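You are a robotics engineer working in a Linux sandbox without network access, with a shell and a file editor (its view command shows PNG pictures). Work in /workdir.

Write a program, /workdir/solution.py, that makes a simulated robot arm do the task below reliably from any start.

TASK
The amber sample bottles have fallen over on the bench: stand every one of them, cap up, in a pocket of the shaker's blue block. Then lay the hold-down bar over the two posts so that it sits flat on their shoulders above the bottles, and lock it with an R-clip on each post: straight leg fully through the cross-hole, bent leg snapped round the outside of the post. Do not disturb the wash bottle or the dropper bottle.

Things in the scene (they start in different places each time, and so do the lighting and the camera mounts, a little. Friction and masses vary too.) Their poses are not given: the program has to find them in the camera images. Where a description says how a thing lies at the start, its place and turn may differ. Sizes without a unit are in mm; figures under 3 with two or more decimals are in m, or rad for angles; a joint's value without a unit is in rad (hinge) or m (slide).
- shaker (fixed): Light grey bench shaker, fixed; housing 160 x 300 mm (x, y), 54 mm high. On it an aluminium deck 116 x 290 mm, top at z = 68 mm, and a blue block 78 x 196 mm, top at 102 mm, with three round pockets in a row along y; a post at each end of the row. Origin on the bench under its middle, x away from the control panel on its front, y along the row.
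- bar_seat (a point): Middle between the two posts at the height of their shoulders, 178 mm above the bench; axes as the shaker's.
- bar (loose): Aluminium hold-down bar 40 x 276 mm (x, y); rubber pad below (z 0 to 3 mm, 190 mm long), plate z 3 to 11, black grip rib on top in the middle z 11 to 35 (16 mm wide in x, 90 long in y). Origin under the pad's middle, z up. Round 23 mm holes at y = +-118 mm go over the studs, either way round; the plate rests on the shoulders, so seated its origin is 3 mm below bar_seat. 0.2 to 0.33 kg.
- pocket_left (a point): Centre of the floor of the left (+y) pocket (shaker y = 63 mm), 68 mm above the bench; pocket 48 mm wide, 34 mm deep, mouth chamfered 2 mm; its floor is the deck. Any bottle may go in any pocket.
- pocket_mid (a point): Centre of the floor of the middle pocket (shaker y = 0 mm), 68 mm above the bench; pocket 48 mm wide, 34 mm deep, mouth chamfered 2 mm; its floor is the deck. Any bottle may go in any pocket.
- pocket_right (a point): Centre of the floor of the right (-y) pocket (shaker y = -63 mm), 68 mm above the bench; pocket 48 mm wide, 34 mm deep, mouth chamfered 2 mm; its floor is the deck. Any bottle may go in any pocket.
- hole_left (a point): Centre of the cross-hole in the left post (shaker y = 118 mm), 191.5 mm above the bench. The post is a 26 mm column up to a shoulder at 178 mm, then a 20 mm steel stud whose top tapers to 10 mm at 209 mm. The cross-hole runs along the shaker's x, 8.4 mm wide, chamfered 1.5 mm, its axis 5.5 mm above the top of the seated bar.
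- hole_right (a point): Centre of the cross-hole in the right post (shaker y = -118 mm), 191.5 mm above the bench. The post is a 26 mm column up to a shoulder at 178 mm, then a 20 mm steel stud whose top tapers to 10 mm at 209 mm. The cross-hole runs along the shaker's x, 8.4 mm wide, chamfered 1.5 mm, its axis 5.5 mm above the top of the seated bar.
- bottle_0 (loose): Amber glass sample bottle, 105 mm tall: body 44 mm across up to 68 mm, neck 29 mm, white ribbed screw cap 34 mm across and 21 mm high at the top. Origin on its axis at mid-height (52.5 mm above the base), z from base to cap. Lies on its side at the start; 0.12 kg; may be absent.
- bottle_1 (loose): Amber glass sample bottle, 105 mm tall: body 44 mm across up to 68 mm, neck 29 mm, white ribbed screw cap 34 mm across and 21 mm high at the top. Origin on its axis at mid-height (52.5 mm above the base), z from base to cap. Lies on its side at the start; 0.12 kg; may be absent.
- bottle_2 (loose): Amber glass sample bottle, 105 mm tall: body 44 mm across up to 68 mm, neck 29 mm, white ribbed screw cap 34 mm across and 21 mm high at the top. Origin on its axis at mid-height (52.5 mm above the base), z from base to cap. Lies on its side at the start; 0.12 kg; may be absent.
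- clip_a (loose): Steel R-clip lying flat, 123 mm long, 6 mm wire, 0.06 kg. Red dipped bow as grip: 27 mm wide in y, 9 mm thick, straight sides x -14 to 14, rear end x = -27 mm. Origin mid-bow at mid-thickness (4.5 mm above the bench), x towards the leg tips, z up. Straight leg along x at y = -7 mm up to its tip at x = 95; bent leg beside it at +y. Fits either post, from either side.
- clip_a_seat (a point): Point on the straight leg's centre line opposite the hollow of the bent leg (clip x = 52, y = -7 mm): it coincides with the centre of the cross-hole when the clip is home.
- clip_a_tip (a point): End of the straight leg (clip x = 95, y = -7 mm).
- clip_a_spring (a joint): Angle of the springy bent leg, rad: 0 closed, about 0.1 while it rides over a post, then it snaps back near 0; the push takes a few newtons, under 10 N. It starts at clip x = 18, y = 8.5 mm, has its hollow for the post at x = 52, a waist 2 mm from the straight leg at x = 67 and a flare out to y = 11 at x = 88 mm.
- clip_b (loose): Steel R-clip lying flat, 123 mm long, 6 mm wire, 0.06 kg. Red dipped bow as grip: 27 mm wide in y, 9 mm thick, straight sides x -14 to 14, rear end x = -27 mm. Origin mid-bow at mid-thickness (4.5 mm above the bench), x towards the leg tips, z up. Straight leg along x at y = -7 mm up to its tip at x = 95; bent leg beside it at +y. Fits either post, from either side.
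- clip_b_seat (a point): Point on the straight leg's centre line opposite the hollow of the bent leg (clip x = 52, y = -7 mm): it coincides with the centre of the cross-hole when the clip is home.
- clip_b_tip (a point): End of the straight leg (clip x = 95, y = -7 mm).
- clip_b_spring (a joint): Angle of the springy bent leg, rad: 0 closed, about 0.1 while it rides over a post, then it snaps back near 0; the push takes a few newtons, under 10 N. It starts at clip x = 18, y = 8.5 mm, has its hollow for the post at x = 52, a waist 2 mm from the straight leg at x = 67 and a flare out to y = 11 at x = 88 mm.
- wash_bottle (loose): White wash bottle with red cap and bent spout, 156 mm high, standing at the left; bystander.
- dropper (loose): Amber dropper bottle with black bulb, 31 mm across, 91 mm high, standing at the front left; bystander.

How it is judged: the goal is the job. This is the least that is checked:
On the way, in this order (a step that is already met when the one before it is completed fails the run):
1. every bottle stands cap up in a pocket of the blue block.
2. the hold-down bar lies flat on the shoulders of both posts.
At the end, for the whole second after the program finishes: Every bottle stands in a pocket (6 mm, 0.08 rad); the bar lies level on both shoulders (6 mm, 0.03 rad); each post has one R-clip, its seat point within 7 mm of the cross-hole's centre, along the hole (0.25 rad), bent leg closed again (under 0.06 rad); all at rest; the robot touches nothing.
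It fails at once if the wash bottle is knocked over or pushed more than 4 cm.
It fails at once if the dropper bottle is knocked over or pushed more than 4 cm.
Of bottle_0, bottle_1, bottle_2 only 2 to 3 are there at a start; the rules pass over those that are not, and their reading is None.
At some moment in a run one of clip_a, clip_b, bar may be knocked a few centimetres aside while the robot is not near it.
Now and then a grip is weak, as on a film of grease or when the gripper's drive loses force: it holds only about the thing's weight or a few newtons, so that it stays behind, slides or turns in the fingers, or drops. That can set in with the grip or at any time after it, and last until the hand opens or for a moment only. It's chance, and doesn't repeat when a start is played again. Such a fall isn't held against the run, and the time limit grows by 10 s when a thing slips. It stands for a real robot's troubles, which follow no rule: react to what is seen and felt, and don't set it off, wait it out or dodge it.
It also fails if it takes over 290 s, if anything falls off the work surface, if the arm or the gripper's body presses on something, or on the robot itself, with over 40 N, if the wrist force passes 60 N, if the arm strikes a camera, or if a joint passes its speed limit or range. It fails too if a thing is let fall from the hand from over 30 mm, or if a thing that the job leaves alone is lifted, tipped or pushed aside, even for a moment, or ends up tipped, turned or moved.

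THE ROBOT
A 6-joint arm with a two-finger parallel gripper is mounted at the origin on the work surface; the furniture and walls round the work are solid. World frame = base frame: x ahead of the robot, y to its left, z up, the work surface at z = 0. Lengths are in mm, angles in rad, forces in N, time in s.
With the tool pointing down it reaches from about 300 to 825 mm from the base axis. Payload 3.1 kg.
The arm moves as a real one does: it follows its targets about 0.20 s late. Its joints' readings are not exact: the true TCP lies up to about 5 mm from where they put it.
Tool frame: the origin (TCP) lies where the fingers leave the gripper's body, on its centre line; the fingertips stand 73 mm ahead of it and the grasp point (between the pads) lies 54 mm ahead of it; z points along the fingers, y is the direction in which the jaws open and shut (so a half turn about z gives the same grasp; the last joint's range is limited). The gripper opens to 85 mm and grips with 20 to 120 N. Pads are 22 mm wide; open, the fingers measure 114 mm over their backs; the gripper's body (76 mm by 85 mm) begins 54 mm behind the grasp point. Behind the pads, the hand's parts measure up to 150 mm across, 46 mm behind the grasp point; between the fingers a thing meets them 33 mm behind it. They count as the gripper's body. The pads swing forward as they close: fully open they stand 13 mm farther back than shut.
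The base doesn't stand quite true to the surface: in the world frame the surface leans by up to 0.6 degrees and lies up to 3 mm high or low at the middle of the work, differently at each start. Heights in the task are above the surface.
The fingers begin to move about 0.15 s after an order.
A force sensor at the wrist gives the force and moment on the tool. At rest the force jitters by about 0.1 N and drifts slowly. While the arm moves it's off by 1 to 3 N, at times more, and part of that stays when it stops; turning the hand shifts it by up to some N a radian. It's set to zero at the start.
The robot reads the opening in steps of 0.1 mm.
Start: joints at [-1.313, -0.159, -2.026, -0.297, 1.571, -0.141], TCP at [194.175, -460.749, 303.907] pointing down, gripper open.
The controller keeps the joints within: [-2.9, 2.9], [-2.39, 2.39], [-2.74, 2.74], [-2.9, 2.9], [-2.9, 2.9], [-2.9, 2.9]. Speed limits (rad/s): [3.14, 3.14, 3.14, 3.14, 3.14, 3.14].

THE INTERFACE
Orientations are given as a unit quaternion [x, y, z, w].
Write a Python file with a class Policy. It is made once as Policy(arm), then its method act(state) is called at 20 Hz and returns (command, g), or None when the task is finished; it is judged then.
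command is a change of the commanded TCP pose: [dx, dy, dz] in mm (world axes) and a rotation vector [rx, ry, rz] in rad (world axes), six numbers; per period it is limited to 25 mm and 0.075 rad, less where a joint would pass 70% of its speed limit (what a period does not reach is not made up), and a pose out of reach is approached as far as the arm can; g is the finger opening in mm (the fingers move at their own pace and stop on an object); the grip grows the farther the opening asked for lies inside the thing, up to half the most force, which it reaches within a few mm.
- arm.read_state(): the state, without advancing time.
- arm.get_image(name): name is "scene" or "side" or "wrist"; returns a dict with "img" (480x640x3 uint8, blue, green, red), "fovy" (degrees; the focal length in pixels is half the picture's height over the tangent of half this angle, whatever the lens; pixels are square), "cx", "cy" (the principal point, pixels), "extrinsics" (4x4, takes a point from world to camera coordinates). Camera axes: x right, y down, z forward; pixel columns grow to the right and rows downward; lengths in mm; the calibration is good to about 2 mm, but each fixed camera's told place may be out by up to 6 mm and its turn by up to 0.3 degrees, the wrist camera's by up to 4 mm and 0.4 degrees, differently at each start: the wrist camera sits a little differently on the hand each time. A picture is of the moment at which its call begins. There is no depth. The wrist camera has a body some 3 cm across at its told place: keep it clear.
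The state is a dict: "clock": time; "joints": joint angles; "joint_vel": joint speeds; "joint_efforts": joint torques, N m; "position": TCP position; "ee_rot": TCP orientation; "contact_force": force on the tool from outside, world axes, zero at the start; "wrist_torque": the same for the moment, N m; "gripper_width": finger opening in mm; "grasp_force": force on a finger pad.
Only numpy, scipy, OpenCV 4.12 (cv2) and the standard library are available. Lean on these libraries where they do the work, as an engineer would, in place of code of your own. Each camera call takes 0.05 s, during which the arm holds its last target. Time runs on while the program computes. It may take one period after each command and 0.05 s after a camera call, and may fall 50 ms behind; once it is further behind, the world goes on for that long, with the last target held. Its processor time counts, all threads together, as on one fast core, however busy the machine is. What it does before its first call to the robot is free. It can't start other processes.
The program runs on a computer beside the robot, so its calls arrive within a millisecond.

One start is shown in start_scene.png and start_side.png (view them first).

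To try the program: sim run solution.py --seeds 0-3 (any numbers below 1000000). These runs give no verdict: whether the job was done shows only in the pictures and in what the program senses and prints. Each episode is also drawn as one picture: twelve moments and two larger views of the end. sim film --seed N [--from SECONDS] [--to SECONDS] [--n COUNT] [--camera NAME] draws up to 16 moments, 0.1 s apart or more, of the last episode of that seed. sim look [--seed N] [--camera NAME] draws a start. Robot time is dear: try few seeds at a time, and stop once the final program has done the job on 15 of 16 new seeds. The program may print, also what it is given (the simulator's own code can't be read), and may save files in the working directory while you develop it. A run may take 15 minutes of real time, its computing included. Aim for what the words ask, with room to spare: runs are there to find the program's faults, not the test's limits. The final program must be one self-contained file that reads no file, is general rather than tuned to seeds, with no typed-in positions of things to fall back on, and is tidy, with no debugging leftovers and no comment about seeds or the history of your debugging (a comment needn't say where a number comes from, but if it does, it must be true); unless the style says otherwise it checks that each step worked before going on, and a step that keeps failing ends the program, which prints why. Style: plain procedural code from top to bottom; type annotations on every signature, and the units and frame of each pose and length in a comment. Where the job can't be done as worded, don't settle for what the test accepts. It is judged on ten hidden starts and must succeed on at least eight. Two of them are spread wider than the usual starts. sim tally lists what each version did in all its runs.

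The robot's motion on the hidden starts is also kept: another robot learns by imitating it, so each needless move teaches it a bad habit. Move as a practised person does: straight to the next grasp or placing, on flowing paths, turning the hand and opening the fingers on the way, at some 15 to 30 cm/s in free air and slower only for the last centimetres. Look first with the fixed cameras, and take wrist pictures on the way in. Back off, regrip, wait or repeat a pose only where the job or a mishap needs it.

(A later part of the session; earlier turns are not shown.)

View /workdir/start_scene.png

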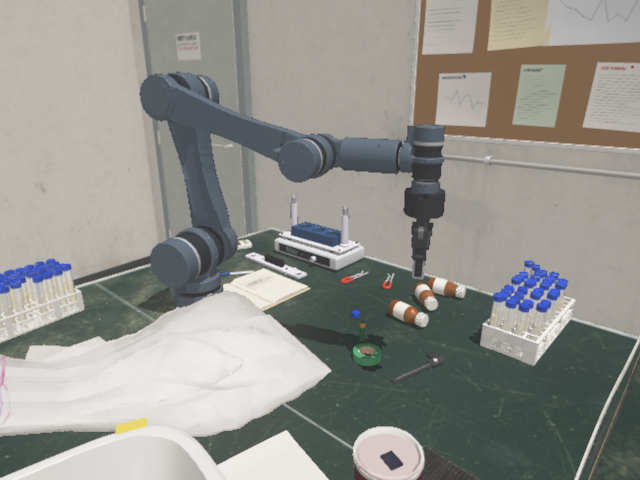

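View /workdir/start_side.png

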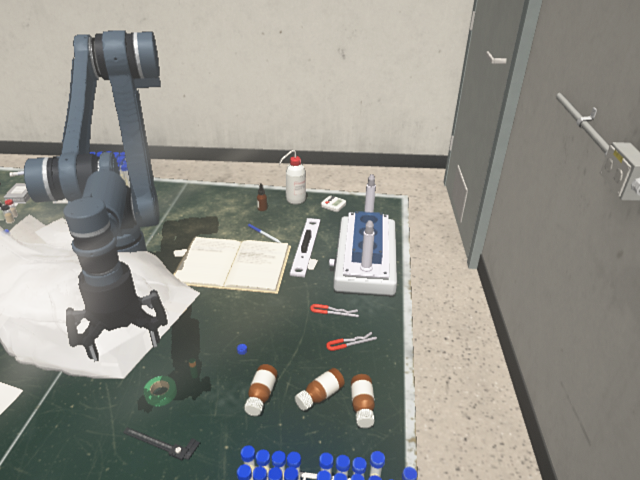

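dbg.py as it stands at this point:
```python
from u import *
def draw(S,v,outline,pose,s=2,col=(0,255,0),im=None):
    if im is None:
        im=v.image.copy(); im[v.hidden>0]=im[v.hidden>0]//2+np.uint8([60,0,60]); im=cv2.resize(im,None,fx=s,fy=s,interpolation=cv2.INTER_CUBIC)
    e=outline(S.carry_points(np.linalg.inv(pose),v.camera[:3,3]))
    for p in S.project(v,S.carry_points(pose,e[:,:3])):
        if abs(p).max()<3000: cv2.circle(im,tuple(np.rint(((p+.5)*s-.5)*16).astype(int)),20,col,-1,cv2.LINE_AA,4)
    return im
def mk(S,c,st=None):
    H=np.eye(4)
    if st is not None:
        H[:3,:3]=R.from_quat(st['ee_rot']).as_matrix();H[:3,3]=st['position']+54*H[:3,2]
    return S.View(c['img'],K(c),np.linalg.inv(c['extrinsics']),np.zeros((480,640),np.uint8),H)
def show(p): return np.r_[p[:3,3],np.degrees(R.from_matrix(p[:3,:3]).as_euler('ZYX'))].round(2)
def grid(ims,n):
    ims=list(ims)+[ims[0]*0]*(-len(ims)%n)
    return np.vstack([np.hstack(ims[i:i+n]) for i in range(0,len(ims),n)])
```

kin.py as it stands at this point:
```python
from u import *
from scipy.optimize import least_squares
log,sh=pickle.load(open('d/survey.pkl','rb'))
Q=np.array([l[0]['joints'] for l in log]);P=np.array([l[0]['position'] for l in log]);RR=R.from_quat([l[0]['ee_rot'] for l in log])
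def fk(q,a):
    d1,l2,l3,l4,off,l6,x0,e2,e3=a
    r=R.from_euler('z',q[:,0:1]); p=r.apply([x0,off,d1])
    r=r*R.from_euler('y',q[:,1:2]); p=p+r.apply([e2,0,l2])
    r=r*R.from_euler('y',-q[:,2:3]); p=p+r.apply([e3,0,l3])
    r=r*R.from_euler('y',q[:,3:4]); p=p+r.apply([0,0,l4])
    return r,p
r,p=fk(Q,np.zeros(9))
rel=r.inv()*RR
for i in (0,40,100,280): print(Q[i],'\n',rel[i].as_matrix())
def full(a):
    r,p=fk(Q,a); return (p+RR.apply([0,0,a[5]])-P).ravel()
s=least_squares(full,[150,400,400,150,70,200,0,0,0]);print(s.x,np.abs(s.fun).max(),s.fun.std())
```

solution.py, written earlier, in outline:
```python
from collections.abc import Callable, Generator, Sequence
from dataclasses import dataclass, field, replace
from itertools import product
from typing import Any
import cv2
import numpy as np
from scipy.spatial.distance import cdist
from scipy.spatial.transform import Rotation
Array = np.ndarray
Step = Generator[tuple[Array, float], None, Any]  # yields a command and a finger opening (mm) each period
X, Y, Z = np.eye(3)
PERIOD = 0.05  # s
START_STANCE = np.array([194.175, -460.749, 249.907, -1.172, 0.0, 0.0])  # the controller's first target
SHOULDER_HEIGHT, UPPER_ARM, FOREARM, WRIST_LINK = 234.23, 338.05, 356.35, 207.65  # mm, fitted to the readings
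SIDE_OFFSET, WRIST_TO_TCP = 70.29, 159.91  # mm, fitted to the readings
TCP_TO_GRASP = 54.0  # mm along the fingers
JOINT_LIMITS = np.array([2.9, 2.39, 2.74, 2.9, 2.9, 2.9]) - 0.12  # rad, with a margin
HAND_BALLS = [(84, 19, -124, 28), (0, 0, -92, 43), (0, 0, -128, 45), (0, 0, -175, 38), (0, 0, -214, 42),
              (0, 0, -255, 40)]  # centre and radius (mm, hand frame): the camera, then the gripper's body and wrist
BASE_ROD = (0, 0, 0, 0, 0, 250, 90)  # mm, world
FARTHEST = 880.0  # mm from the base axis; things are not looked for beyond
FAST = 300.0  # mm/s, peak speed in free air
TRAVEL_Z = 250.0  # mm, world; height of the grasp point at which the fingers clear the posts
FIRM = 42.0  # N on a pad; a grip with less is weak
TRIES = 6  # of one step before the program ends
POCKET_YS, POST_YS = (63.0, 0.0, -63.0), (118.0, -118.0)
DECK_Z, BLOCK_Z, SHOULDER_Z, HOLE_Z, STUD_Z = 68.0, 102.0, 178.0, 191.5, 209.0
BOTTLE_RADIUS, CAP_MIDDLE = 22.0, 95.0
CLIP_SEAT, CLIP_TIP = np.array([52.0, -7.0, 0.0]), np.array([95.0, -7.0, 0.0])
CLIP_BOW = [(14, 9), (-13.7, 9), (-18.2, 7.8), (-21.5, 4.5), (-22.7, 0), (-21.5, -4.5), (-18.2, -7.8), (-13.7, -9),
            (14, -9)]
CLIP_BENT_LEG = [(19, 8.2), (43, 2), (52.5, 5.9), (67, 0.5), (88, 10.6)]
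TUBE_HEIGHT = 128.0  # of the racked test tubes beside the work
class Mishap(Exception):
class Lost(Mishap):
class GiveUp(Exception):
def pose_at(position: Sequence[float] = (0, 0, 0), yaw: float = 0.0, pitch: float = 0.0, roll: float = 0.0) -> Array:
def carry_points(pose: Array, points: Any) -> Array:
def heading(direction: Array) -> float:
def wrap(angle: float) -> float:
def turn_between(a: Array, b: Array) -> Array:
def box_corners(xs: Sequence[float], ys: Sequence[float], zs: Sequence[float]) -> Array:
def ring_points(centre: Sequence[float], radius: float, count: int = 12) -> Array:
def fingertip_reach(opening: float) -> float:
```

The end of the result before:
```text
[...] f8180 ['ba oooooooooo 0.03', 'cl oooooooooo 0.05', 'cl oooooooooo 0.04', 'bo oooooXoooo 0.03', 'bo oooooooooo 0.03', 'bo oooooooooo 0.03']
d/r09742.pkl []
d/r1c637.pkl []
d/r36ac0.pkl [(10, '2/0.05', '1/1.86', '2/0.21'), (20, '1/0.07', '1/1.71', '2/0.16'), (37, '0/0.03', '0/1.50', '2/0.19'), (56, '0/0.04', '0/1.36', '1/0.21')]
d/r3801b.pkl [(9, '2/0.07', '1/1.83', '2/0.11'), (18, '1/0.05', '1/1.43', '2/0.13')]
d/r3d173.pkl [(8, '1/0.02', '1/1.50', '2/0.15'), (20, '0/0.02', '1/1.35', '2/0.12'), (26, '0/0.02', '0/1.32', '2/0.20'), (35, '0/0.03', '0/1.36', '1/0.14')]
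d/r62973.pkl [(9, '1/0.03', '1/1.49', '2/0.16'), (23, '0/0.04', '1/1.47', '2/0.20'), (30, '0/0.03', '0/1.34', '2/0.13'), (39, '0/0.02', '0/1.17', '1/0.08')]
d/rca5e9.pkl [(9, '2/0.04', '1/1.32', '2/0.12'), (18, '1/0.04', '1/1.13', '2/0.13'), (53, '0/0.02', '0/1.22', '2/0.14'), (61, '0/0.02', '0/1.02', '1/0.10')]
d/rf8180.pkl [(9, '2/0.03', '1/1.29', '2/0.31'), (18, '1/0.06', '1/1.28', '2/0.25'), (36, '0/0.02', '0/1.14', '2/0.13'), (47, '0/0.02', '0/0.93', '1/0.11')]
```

```bash
cd /workdir && cat > t17.py <<'E'
from dbg import *
import solution as S, copy, warnings, collections
warnings.simplefilter('ignore')
B=pickle.load(open('d/B.pk','rb'));rng=np.random.default_rng(0);C=collections.Counter()
def gap(a,b):
    p=[np.linspace(r[:3],r[3:6],12) for r in (a,b)];return S.cdist(*p).min()-a[6]-b[6]
for k in range(120):
    b=copy.deepcopy(B[k%len(B)]);b.loose['bottle']=[];b.shaker=S.pose_at((rng.uniform(575,635),rng.uniform(85,190),0),rng.uniform(-.22,.22))
    while len(b.loose['bottle'])<3:
        p=S.pose_at((rng.uniform(340,690),rng.uniform(-400,-195),0),np.radians(rng.uniform(-155,-40)))@S.pose_at((-52.5,0,0))@S.BOTTLE.rest
        if all(gap(r,o)>(25 if o[6]>10 else 8) for r in S.rods_of(S.BOTTLE,p) for o in S.obstacles(b)): b.loose['bottle'].append(p)
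    r=S.Robot(None,{'gripper_width':32})
    for py in S.POCKET_YS:
        r.grip=None;pl=S.plan_bottle(r,b,py);del b.loose['bottle'][pl.index];g=S.stance_for(pl.pose,pl.held);rods=S.obstacles(b)
        if pl.room<0:
            top=max(S.room_at(S.stance_for(pl.pose,S.bottle_held(s,0.,45)),S.finger_balls(54),rods) for s in (1,-1))
            C['shift' if top>0 else 'STUCK']+=1;print(k,py,show(pl.pose@S.pose_at((0,0,52)))[:2].round(),round(np.degrees(S.heading(pl.pose[:3,2]))),round(pl.room),round(top))
        else:
            r.grip=S.Grip(S.BOTTLE,pl.held,34,g);r.goal=S.shifted(g,S.Z*100);r.opening=26
            t=S.bottle_over(b,py,pl,r.grip,(-95,-25,60));t2=S.bottle_over(b,py,pl,r.grip,(0,0,54));t3=S.bottle_over(b,py,pl,r.grip,(0,0,0))
            wide=S.shifted((r.goal+t)/2,-60*b.shaker[:3,0])
            C['straight' if S.way_is_clear(r,[t],rods) else 'wide' if S.way_is_clear(r,[wide,t],rods) else 'over']+=1
            rm=[round(min(S.room_at(x,S.finger_balls(42),rods) for x in np.linspace(p,q,12))) for p,q in ((t,t2),(t2,t3),(t3,S.shifted(t3,S.Z*20-45*S.hand_pose(t3)[:3,2])),(g,S.raised(g,250)))]
            if min(rm)<0: print('  tight',k,py,g[:2].round(),np.degrees([g[3],g[4],pl.yaw,S.heading(b.shaker[:3,0])]).round(),rm);C['tight']+=1
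            r.goal=t2
        b.filled.append(py)
print(C)
E
python3 t17.py
```

```text
  tight 1 63.0 [ 691. -306.] [-80. -40.  16.   6.] [18, 9, 9, -100]
  tight 4 63.0 [ 690. -349.] [-68. -33.  21.  11.] [18, 9, 9, -100]
  tight 5 63.0 [ 560. -344.] [-48. -40.   3.  -7.] [18, 9, 9, -100]
7 -63.0 [ 670. -374.] -56 -100 69
9 -63.0 [ 523. -381.] -42 -3 67
  tight 10 -63.0 [ 579. -426.] [ 70.  33. 152.  12.] [24, -5, -5, 9]
  tight 11 63.0 [ 680. -286.] [-99. -40.  19.   9.] [-100, 9, 9, 31]
  tight 13 63.0 [ 690. -300.] [-60. -33.   8.  -2.] [18, 9, 9, -100]
14 -63.0 [ 348. -366.] -53 -10 69
15 -63.0 [ 535. -397.] -73 -7 69
  tight 17 -63.0 [ 575. -425.] [ 66.  33. 152.  12.] [-100, -5, -5, 12]
19 -63.0 [ 687. -345.] -59 -100 69
  tight 20 63.0 [ 704. -271.] [-66. -40.  12.   2.] [18, 9, 9, -100]
20 -63.0 [ 525. -353.] -66 -13 69
  tight 24 63.0 [ 575. -335.] [-59. -40.   4.  -6.] [18, 9, 9, -100]
  tight 24 0.0 [ 713. -248.] [-45. -33. -16.  -6.] [40, 8, 8, -100]
  tight 26 63.0 [ 539. -403.] [-65. -40.  23.  13.] [18, 9, 9, -100]
  tight 31 -63.0 [ 614. -412.] [104.  42. 159.   4.] [21, 4, 4, -100]
32 -63.0 [ 405. -350.] -71 -14 69
  tight 33 63.0 [ 649. -345.] [-54. -33.   4.  -6.] [18, 9, 9, -100]
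  tight 34 -63.0 [ 488. -416.] [ 67.  33. 147.   7.] [24, -5, -5, 20]
  tight 35 63.0 [ 639. -342.] [-42. -33.   6.  -4.] [18, 9, 9, -100]
35 -63.0 [ 392. -382.] -70 -29 49
37 -63.0 [ 475. -364.] -67 -26 69
  tight 38 63.0 [ 630. -316.] [-43. -40.  10.   0.] [18, 9, 9, -100]
39 -63.0 [ 625. -381.] -50 -100 63
  tight 41 -63.0 [ 589. -428.] [ 69.  33. 155.   5.] [22, -3, -3, 8]
43 -63.0 [ 537. -360.] -67 -21 69
  tight 44 0.0 [ 645. -445.] [102.  33. 160.  -5.] [40, 7, 7, -100]
44 -63.0 [ 500. -390.] -62 -30 54
46 -63.0 [ 669. -287.] -49 -100 69
  tight 48 0.0 [ 656. -361.] [-61. -33. -11.  -1.] [40, 8, 8, -100]
  tight 48 -63.0 [ 530. -436.] [ 64.  33. 154.  -1.] [-100, 0, 0, 2]
49 0.0 [ 397. -339.] -77 -15 69
49 -63.0 [ 559. -384.] -66 -29 69
  tight 51 0.0 [ 610. -361.] [-50. -40.  -5.   5.] [39, 9, 9, -100]
52 -63.0 [ 473. -397.] -60 -32 50
  tight 53 -63.0 [ 555. -310.] [-147.  -40.  -21.  -11.] [-100, 9, 9, 31]
  tight 54 63.0 [ 654. -350.] [-58. -33.  14.   4.] [18, 9, 9, -100]
  tight 54 -63.0 [ 475. -417.] [ 59.  33. 154.   4.] [22, -3, -3, 12]
55 0.0 [ 434. -355.] -57 -3 69
55 -63.0 [ 644. -328.] -48 -100 69
  tight 58 0.0 [ 661. -443.] [ 94.  33. 161.  -4.] [40, 7, 7, -100]
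58 -63.0 [ 352. -372.] -59 -25 69
59 -63.0 [ 678. -329.] -60 -100 63
  tight 61 63.0 [ 544. -400.] [-74. -40.   6.  -4.] [18, 9, 9, -100]
61 -63.0 [ 626. -349.] -56 -100 69
  tight 64 -63.0 [ 482. -399.] [ 56.  42. 162.   7.] [-100, 4, 4, 10]
65 -63.0 [ 459. -397.] -48 -29 54
66 -63.0 [ 614. -398.] -84 -31 69
  tight 67 63.0 [ 615. -336.] [-78. -40.  12.   2.] [18, 9, 9, -100]
  tight 69 63.0 [ 658. -378.] [-79. -40.   1.  -9.] [18, 9, 9, -100]
71 -63.0 [ 345. -371.] -62 -28 66
73 -63.0 [ 678. -392.] -62 -100 69
74 -63.0 [ 689. -383.] -74 -100 69
  tight 75 0.0 [ 688. -391.] [-79. -33.  -1.   9.] [40, 8, 8, -100]
79 -63.0 [ 624. -382.] -56 -100 57
81 -63.0 [ 358. -395.] -89 -5 69
83 -63.0 [ 454. -349.] -66 -5 69
84 -63.0 [ 684. -390.] -59 -100 69
85 -63.0 [ 392. -352.] -71 -17 69
86 -63.0 [ 379. -393.] -94 -1 69
  tight 87 63.0 [ 647. -340.] [-44. -33.   5.  -5.] [18, 9, 9, -100]
88 -63.0 [ 501. -349.] -72 -15 69
89 -63.0 [ 462. -398.] -119 -10 69
  tight 90 -63.0 [ 645. -400.] [ 81.  33. 151.   1.] [22, -3, -3, 20]
94 -63.0 [ 423. -375.] -65 -28 61
96 0.0 [ 512. -393.] -108 -15 69
96 -63.0 [ 367. -199.] -142 -100 49
101 -63.0 [ 417. -389.] -60 -31 56
  tight 107 63.0 [ 619. -297.] [-68. -40.  20.  10.] [18, 9, 9, -100]
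107 -63.0 [ 370. -198.] -144 -100 55
  tight 108 -63.0 [ 656. -434.] [100.  33. 154.  -6.] [20, 4, 4, -100]
109 -63.0 [ 481. -392.] -102 -17 69
110 -63.0 [ 346. -202.] -153 -100 38
  tight 111 0.0 [ 651. -377.] [ 90.  42. 159.  -6.] [40, 7, 7, -100]
111 -63.0 [ 385. -389.] -58 -28 57
112 -63.0 [ 387. -398.] -100 -4 69
  tight 113 63.0 [ 605. -368.] [-40. -40.  13.   3.] [18, 9, 9, -100]
113 -63.0 [ 348. -392.] -43 -15 51
  tight 116 63.0 [ 574. -355.] [-52. -40.   8.  -2.] [18, 9, 9, -100]
  tight 116 -63.0 [ 456. -411.] [ 99.  33. 148.  -2.] [22, -3, -3, 21]
  tight 117 63.0 [ 698. -285.] [-78. -40.  14.   4.] [18, 9, 9, -100]
Counter({'straight': 284, 'shift': 44, 'tight': 39, 'wide': 16, 'over': 16})
```

```bash
cd /workdir && cat > kin.py <<'E'
from dbg import *
import solution as S, copy, warnings, collections, sys, io, contextlib, multiprocessing as mp
warnings.simplefilter('ignore')
B=pickle.load(open('d/B.pk','rb'))
LIM=np.array([2.9,2.39,2.74,2.9,2.9,2.9])
def gap(a,b):
    p=[np.linspace(r[:3],r[3:6],12) for r in (a,b)];return S.cdist(*p).min()-a[6]-b[6]
def layout(k,w):
    rng=np.random.default_rng(k);U=lambda a,b:(a+b)/2+w*rng.uniform(-1,1)*(b-a)/2
    b=copy.deepcopy(B[k%len(B)]);b.loose=dict(bottle=[],clip=[],bar=[]);b.shaker=S.pose_at((U(588,620),U(104,172),0),np.radians(U(-8,8)))
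    for shp,n,mk_ in ((S.BAR,1,lambda:S.pose_at((U(425,472),U(60,235),0),np.radians(U(-12,12)))),(S.CLIP,2,lambda:S.pose_at((min(U(392,614),620),U(-200,-47),0),np.radians(U(-25,25)))@S.CLIP.rest),
        (S.BOTTLE,2+k%2,lambda:S.pose_at((min(U(380,670),685),U(-372,-219),0),np.radians(U(-135,-58)))@S.pose_at((-52.5,0,0))@S.BOTTLE.rest)):
        while len(b.loose[shp.name])<n:
            p=mk_()
            if all(gap(r,o)>(22 if o[6]>8 or shp is not S.BOTTLE else 10) for r in S.rods_of(shp,p) for o in S.obstacles(b)): b.loose[shp.name].append(p)
    return b
def run(a):
    k,w=a;b=layout(k,w);lay={n:[(*S.carry_points(p,(0,0,52.5 if n=='bottle' else 0))[:2].round(),round(np.degrees(S.heading(p[:3,2 if n=='bottle' else 0])))) for p in v] for n,v in b.loose.items()}
    S.measure_mount=lambda r:None;S.survey_bench=lambda r:b;S.refresh=lambda *a:None
    S.take_view=lambda r,n:S.View(None,None,None,None,S.hand_now(r));S.sight_loose=lambda v,s,p,sp:(p,np.eye(4));S.fit=lambda v,o,g,*a:(g,1.)
    S.measure_held=lambda *a:False;S.colours_at=lambda v,p,c,u:np.ones(1)*(c==S.DARK)
    def ms(v,b,g): b.shaker_measured=True
    S.measure_shaker=ms;S.find_in_post=lambda v,b,post,held:S.clip_at_post(b,post,held,(43,0,0))
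    P=S.Policy(None);r=P.robot;q=[r.stance.copy()]*3;x=r.stance.copy();wd=85.;wq=[85.]*3;t=0;ev={};out=io.StringIO();path=0;tr=[]
    with contextlib.redirect_stdout(out):
      while t<200:
        H=S.hand_pose(x);floor=r.opening+6 if any(abs(r.opening+8-v)<.01 for v in (34,27,16,44)) else 0
        wd=wd+np.clip(max(wq[-3],floor if wq[-3]==r.opening else 0)-wd,-7,7)
        st=dict(clock=t,position=H[:3,3]-54*H[:3,2],ee_rot=R.from_matrix(H[:3,:3]).as_quat(),contact_force=np.zeros(3),gripper_width=wd,grasp_force=60.)
        if P.act(st) is None: break
        q.append(r.stance.copy());wq.append(r.opening);x=x+(q[-3]-x)*.34;t+=.05;path+=np.linalg.norm(q[-1][:3]-q[-2][:3]);tr.append(x)
        g=P.job;n=[]
        while g is not None and getattr(g,'gi_frame',None): n.append(g.gi_code.co_name);g=g.gi_yieldfrom
        j,(f4,_)=S.solve_arm(S.hand_pose(r.stance));key='/'.join(n[2:-1])
        if not np.all(np.abs(j)<LIM-.03):
            e=ev.setdefault('REACH '+key,[0,None]);e[0]+=1;e[1]=(j.round(2).tolist(),r.stance[:3].round().tolist(),np.degrees(r.stance[3:5]).round().tolist())
        elif not any(s in key for s in ('feel','let_go','close_on','catch_up')):
            lim,S.JOINT_LIMITS=S.JOINT_LIMITS,LIM+1;bl=S.finger_balls(wd)
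            if r.grip and x[2]>r.grip.taken[2]+15: bl=np.vstack([bl,S.load_balls(r.grip.shape,r.grip.held)])
            rm=S.room_at(x,bl,S.obstacles(b));S.JOINT_LIMITS=lim
            if -99<rm<1: e=ev.setdefault('room '+key,[99,None]);e[:]=min(e,[round(rm),(round(t,1),x[:3].round().tolist(),np.degrees(x[3:5]).round().tolist())],key=lambda e:e[0])
    return k,t,out.getvalue().strip(),ev,lay,path
if __name__=='__main__':
    w=float(sys.argv[1]);res=mp.Pool().map(run,[(k,w) for k in range(int(sys.argv[2]))])
    for k,t,o,ev,lay,path in res:
        if ev or not o.startswith('Done'): print(k,round(t),o[:90] if not o.startswith('Done') else '',ev)
    print('mean time',np.mean([r[1] for r in res]),'path',np.mean([r[5] for r in res]))
E
nproc; time OMP_NUM_THREADS=1 python3 kin.py 1.0 60 | cut -c1-420
```

```text
4
3 47  {'room stand_bottle/glide/run_until': [1, (25.7, [590.0, 60.0, 167.0], [155.0, -48.0])]}
10 38  {'room lock_post/thread_clip/lift': [-3, (25.2, [545.0, -71.0, 21.0], [-4.0, 0.0])]}
16 37  {'room lock_post/thread_clip/pick_up/glide/run_until': [0, (22.7, [586.0, -68.0, 106.0], [-23.0, 0.0])], 'room lock_post/thread_clip/run_until': [-2, (24.3, [586.0, -69.0, 102.0], [-23.0, 0.0])]}
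24 47  {'REACH stand_bottle/pick_up/run_until': [8, ([-0.68, nan, nan, nan, 2.09, 0.74], [717.0, -352.0, 120.0], [-89.0, -40.0])], 'REACH stand_bottle/pick_up/glide/run_until': [4, ([-0.68, nan, nan, nan, 2.09, 0.74], [717.0, -352.0, 81.0], [-89.0, -40.0])], 'REACH stand_bottle/pick_up/take_hold/feel_way': [4, ([-0.68, nan, nan, nan, 2.09, 0.74], [717.0, -352.0, 49.0], [-89.0, -40.0])], 'REACH stand_bottle/lift': [3,
25 48  {'room stand_bottle/glide/run_until': [0, (25.6, [582.0, 45.0, 166.0], [150.0, -57.0])]}
28 39  {'REACH stand_bottle/pick_up/take_hold/feel_way': [1, ([-0.71, nan, nan, nan, 1.76, 0.3], [639.0, -401.0, 72.0], [-61.0, -33.0])], 'REACH stand_bottle/lift': [1, ([-0.71, nan, nan, nan, 1.76, 0.3], [639.0, -401.0, 75.0], [-61.0, -33.0])], 'REACH stand_bottle/run_until': [3, ([-0.7, nan, nan, nan, 1.76, 0.3], [638.0, -396.0, 110.0], [-61.0, -32.0])]}
35 52  {'room stand_bottle/glide/run_until': [-6, (30.0, [600.0, 76.0, 166.0], [152.0, -57.0])]}
45 48  {'room stand_bottle/glide/run_until': [-3, (26.2, [605.0, 80.0, 166.0], [154.0, -57.0])]}
46 38  {'room lock_post/thread_clip/lift': [0, (24.9, [532.0, -81.0, 21.0], [1.0, 0.0])]}
49 46  {'room lock_post/thread_clip/pick_up/glide/run_until': [0, (33.1, [564.0, -47.0, 118.0], [1.0, -0.0])], 'room lock_post/thread_clip/lift': [-2, (34.2, [564.0, -48.0, 21.0], [0.0, -0.0])], 'room lock_post/thread_clip/cut_corner': [-1, (34.7, [564.0, -48.0, 89.0], [0.0, -0.0])], 'room lock_post/thread_clip/run_until': [-2, (34.8, [564.0, -48.0, 102.0], [0.0, -0.0])]}
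52 48  {'room lock_post/thread_clip/run_until': [0, (35.1, [602.0, -63.0, 102.0], [-1.0, 0.0])]}
57 48  {'room stand_bottle/glide/run_until': [1, (25.9, [610.0, 76.0, 167.0], [155.0, -48.0])]}
mean time 43.403333333333 path 6345.648034712253

real	1m4.554s
user	3m45.006s
sys	0m0.848s
```

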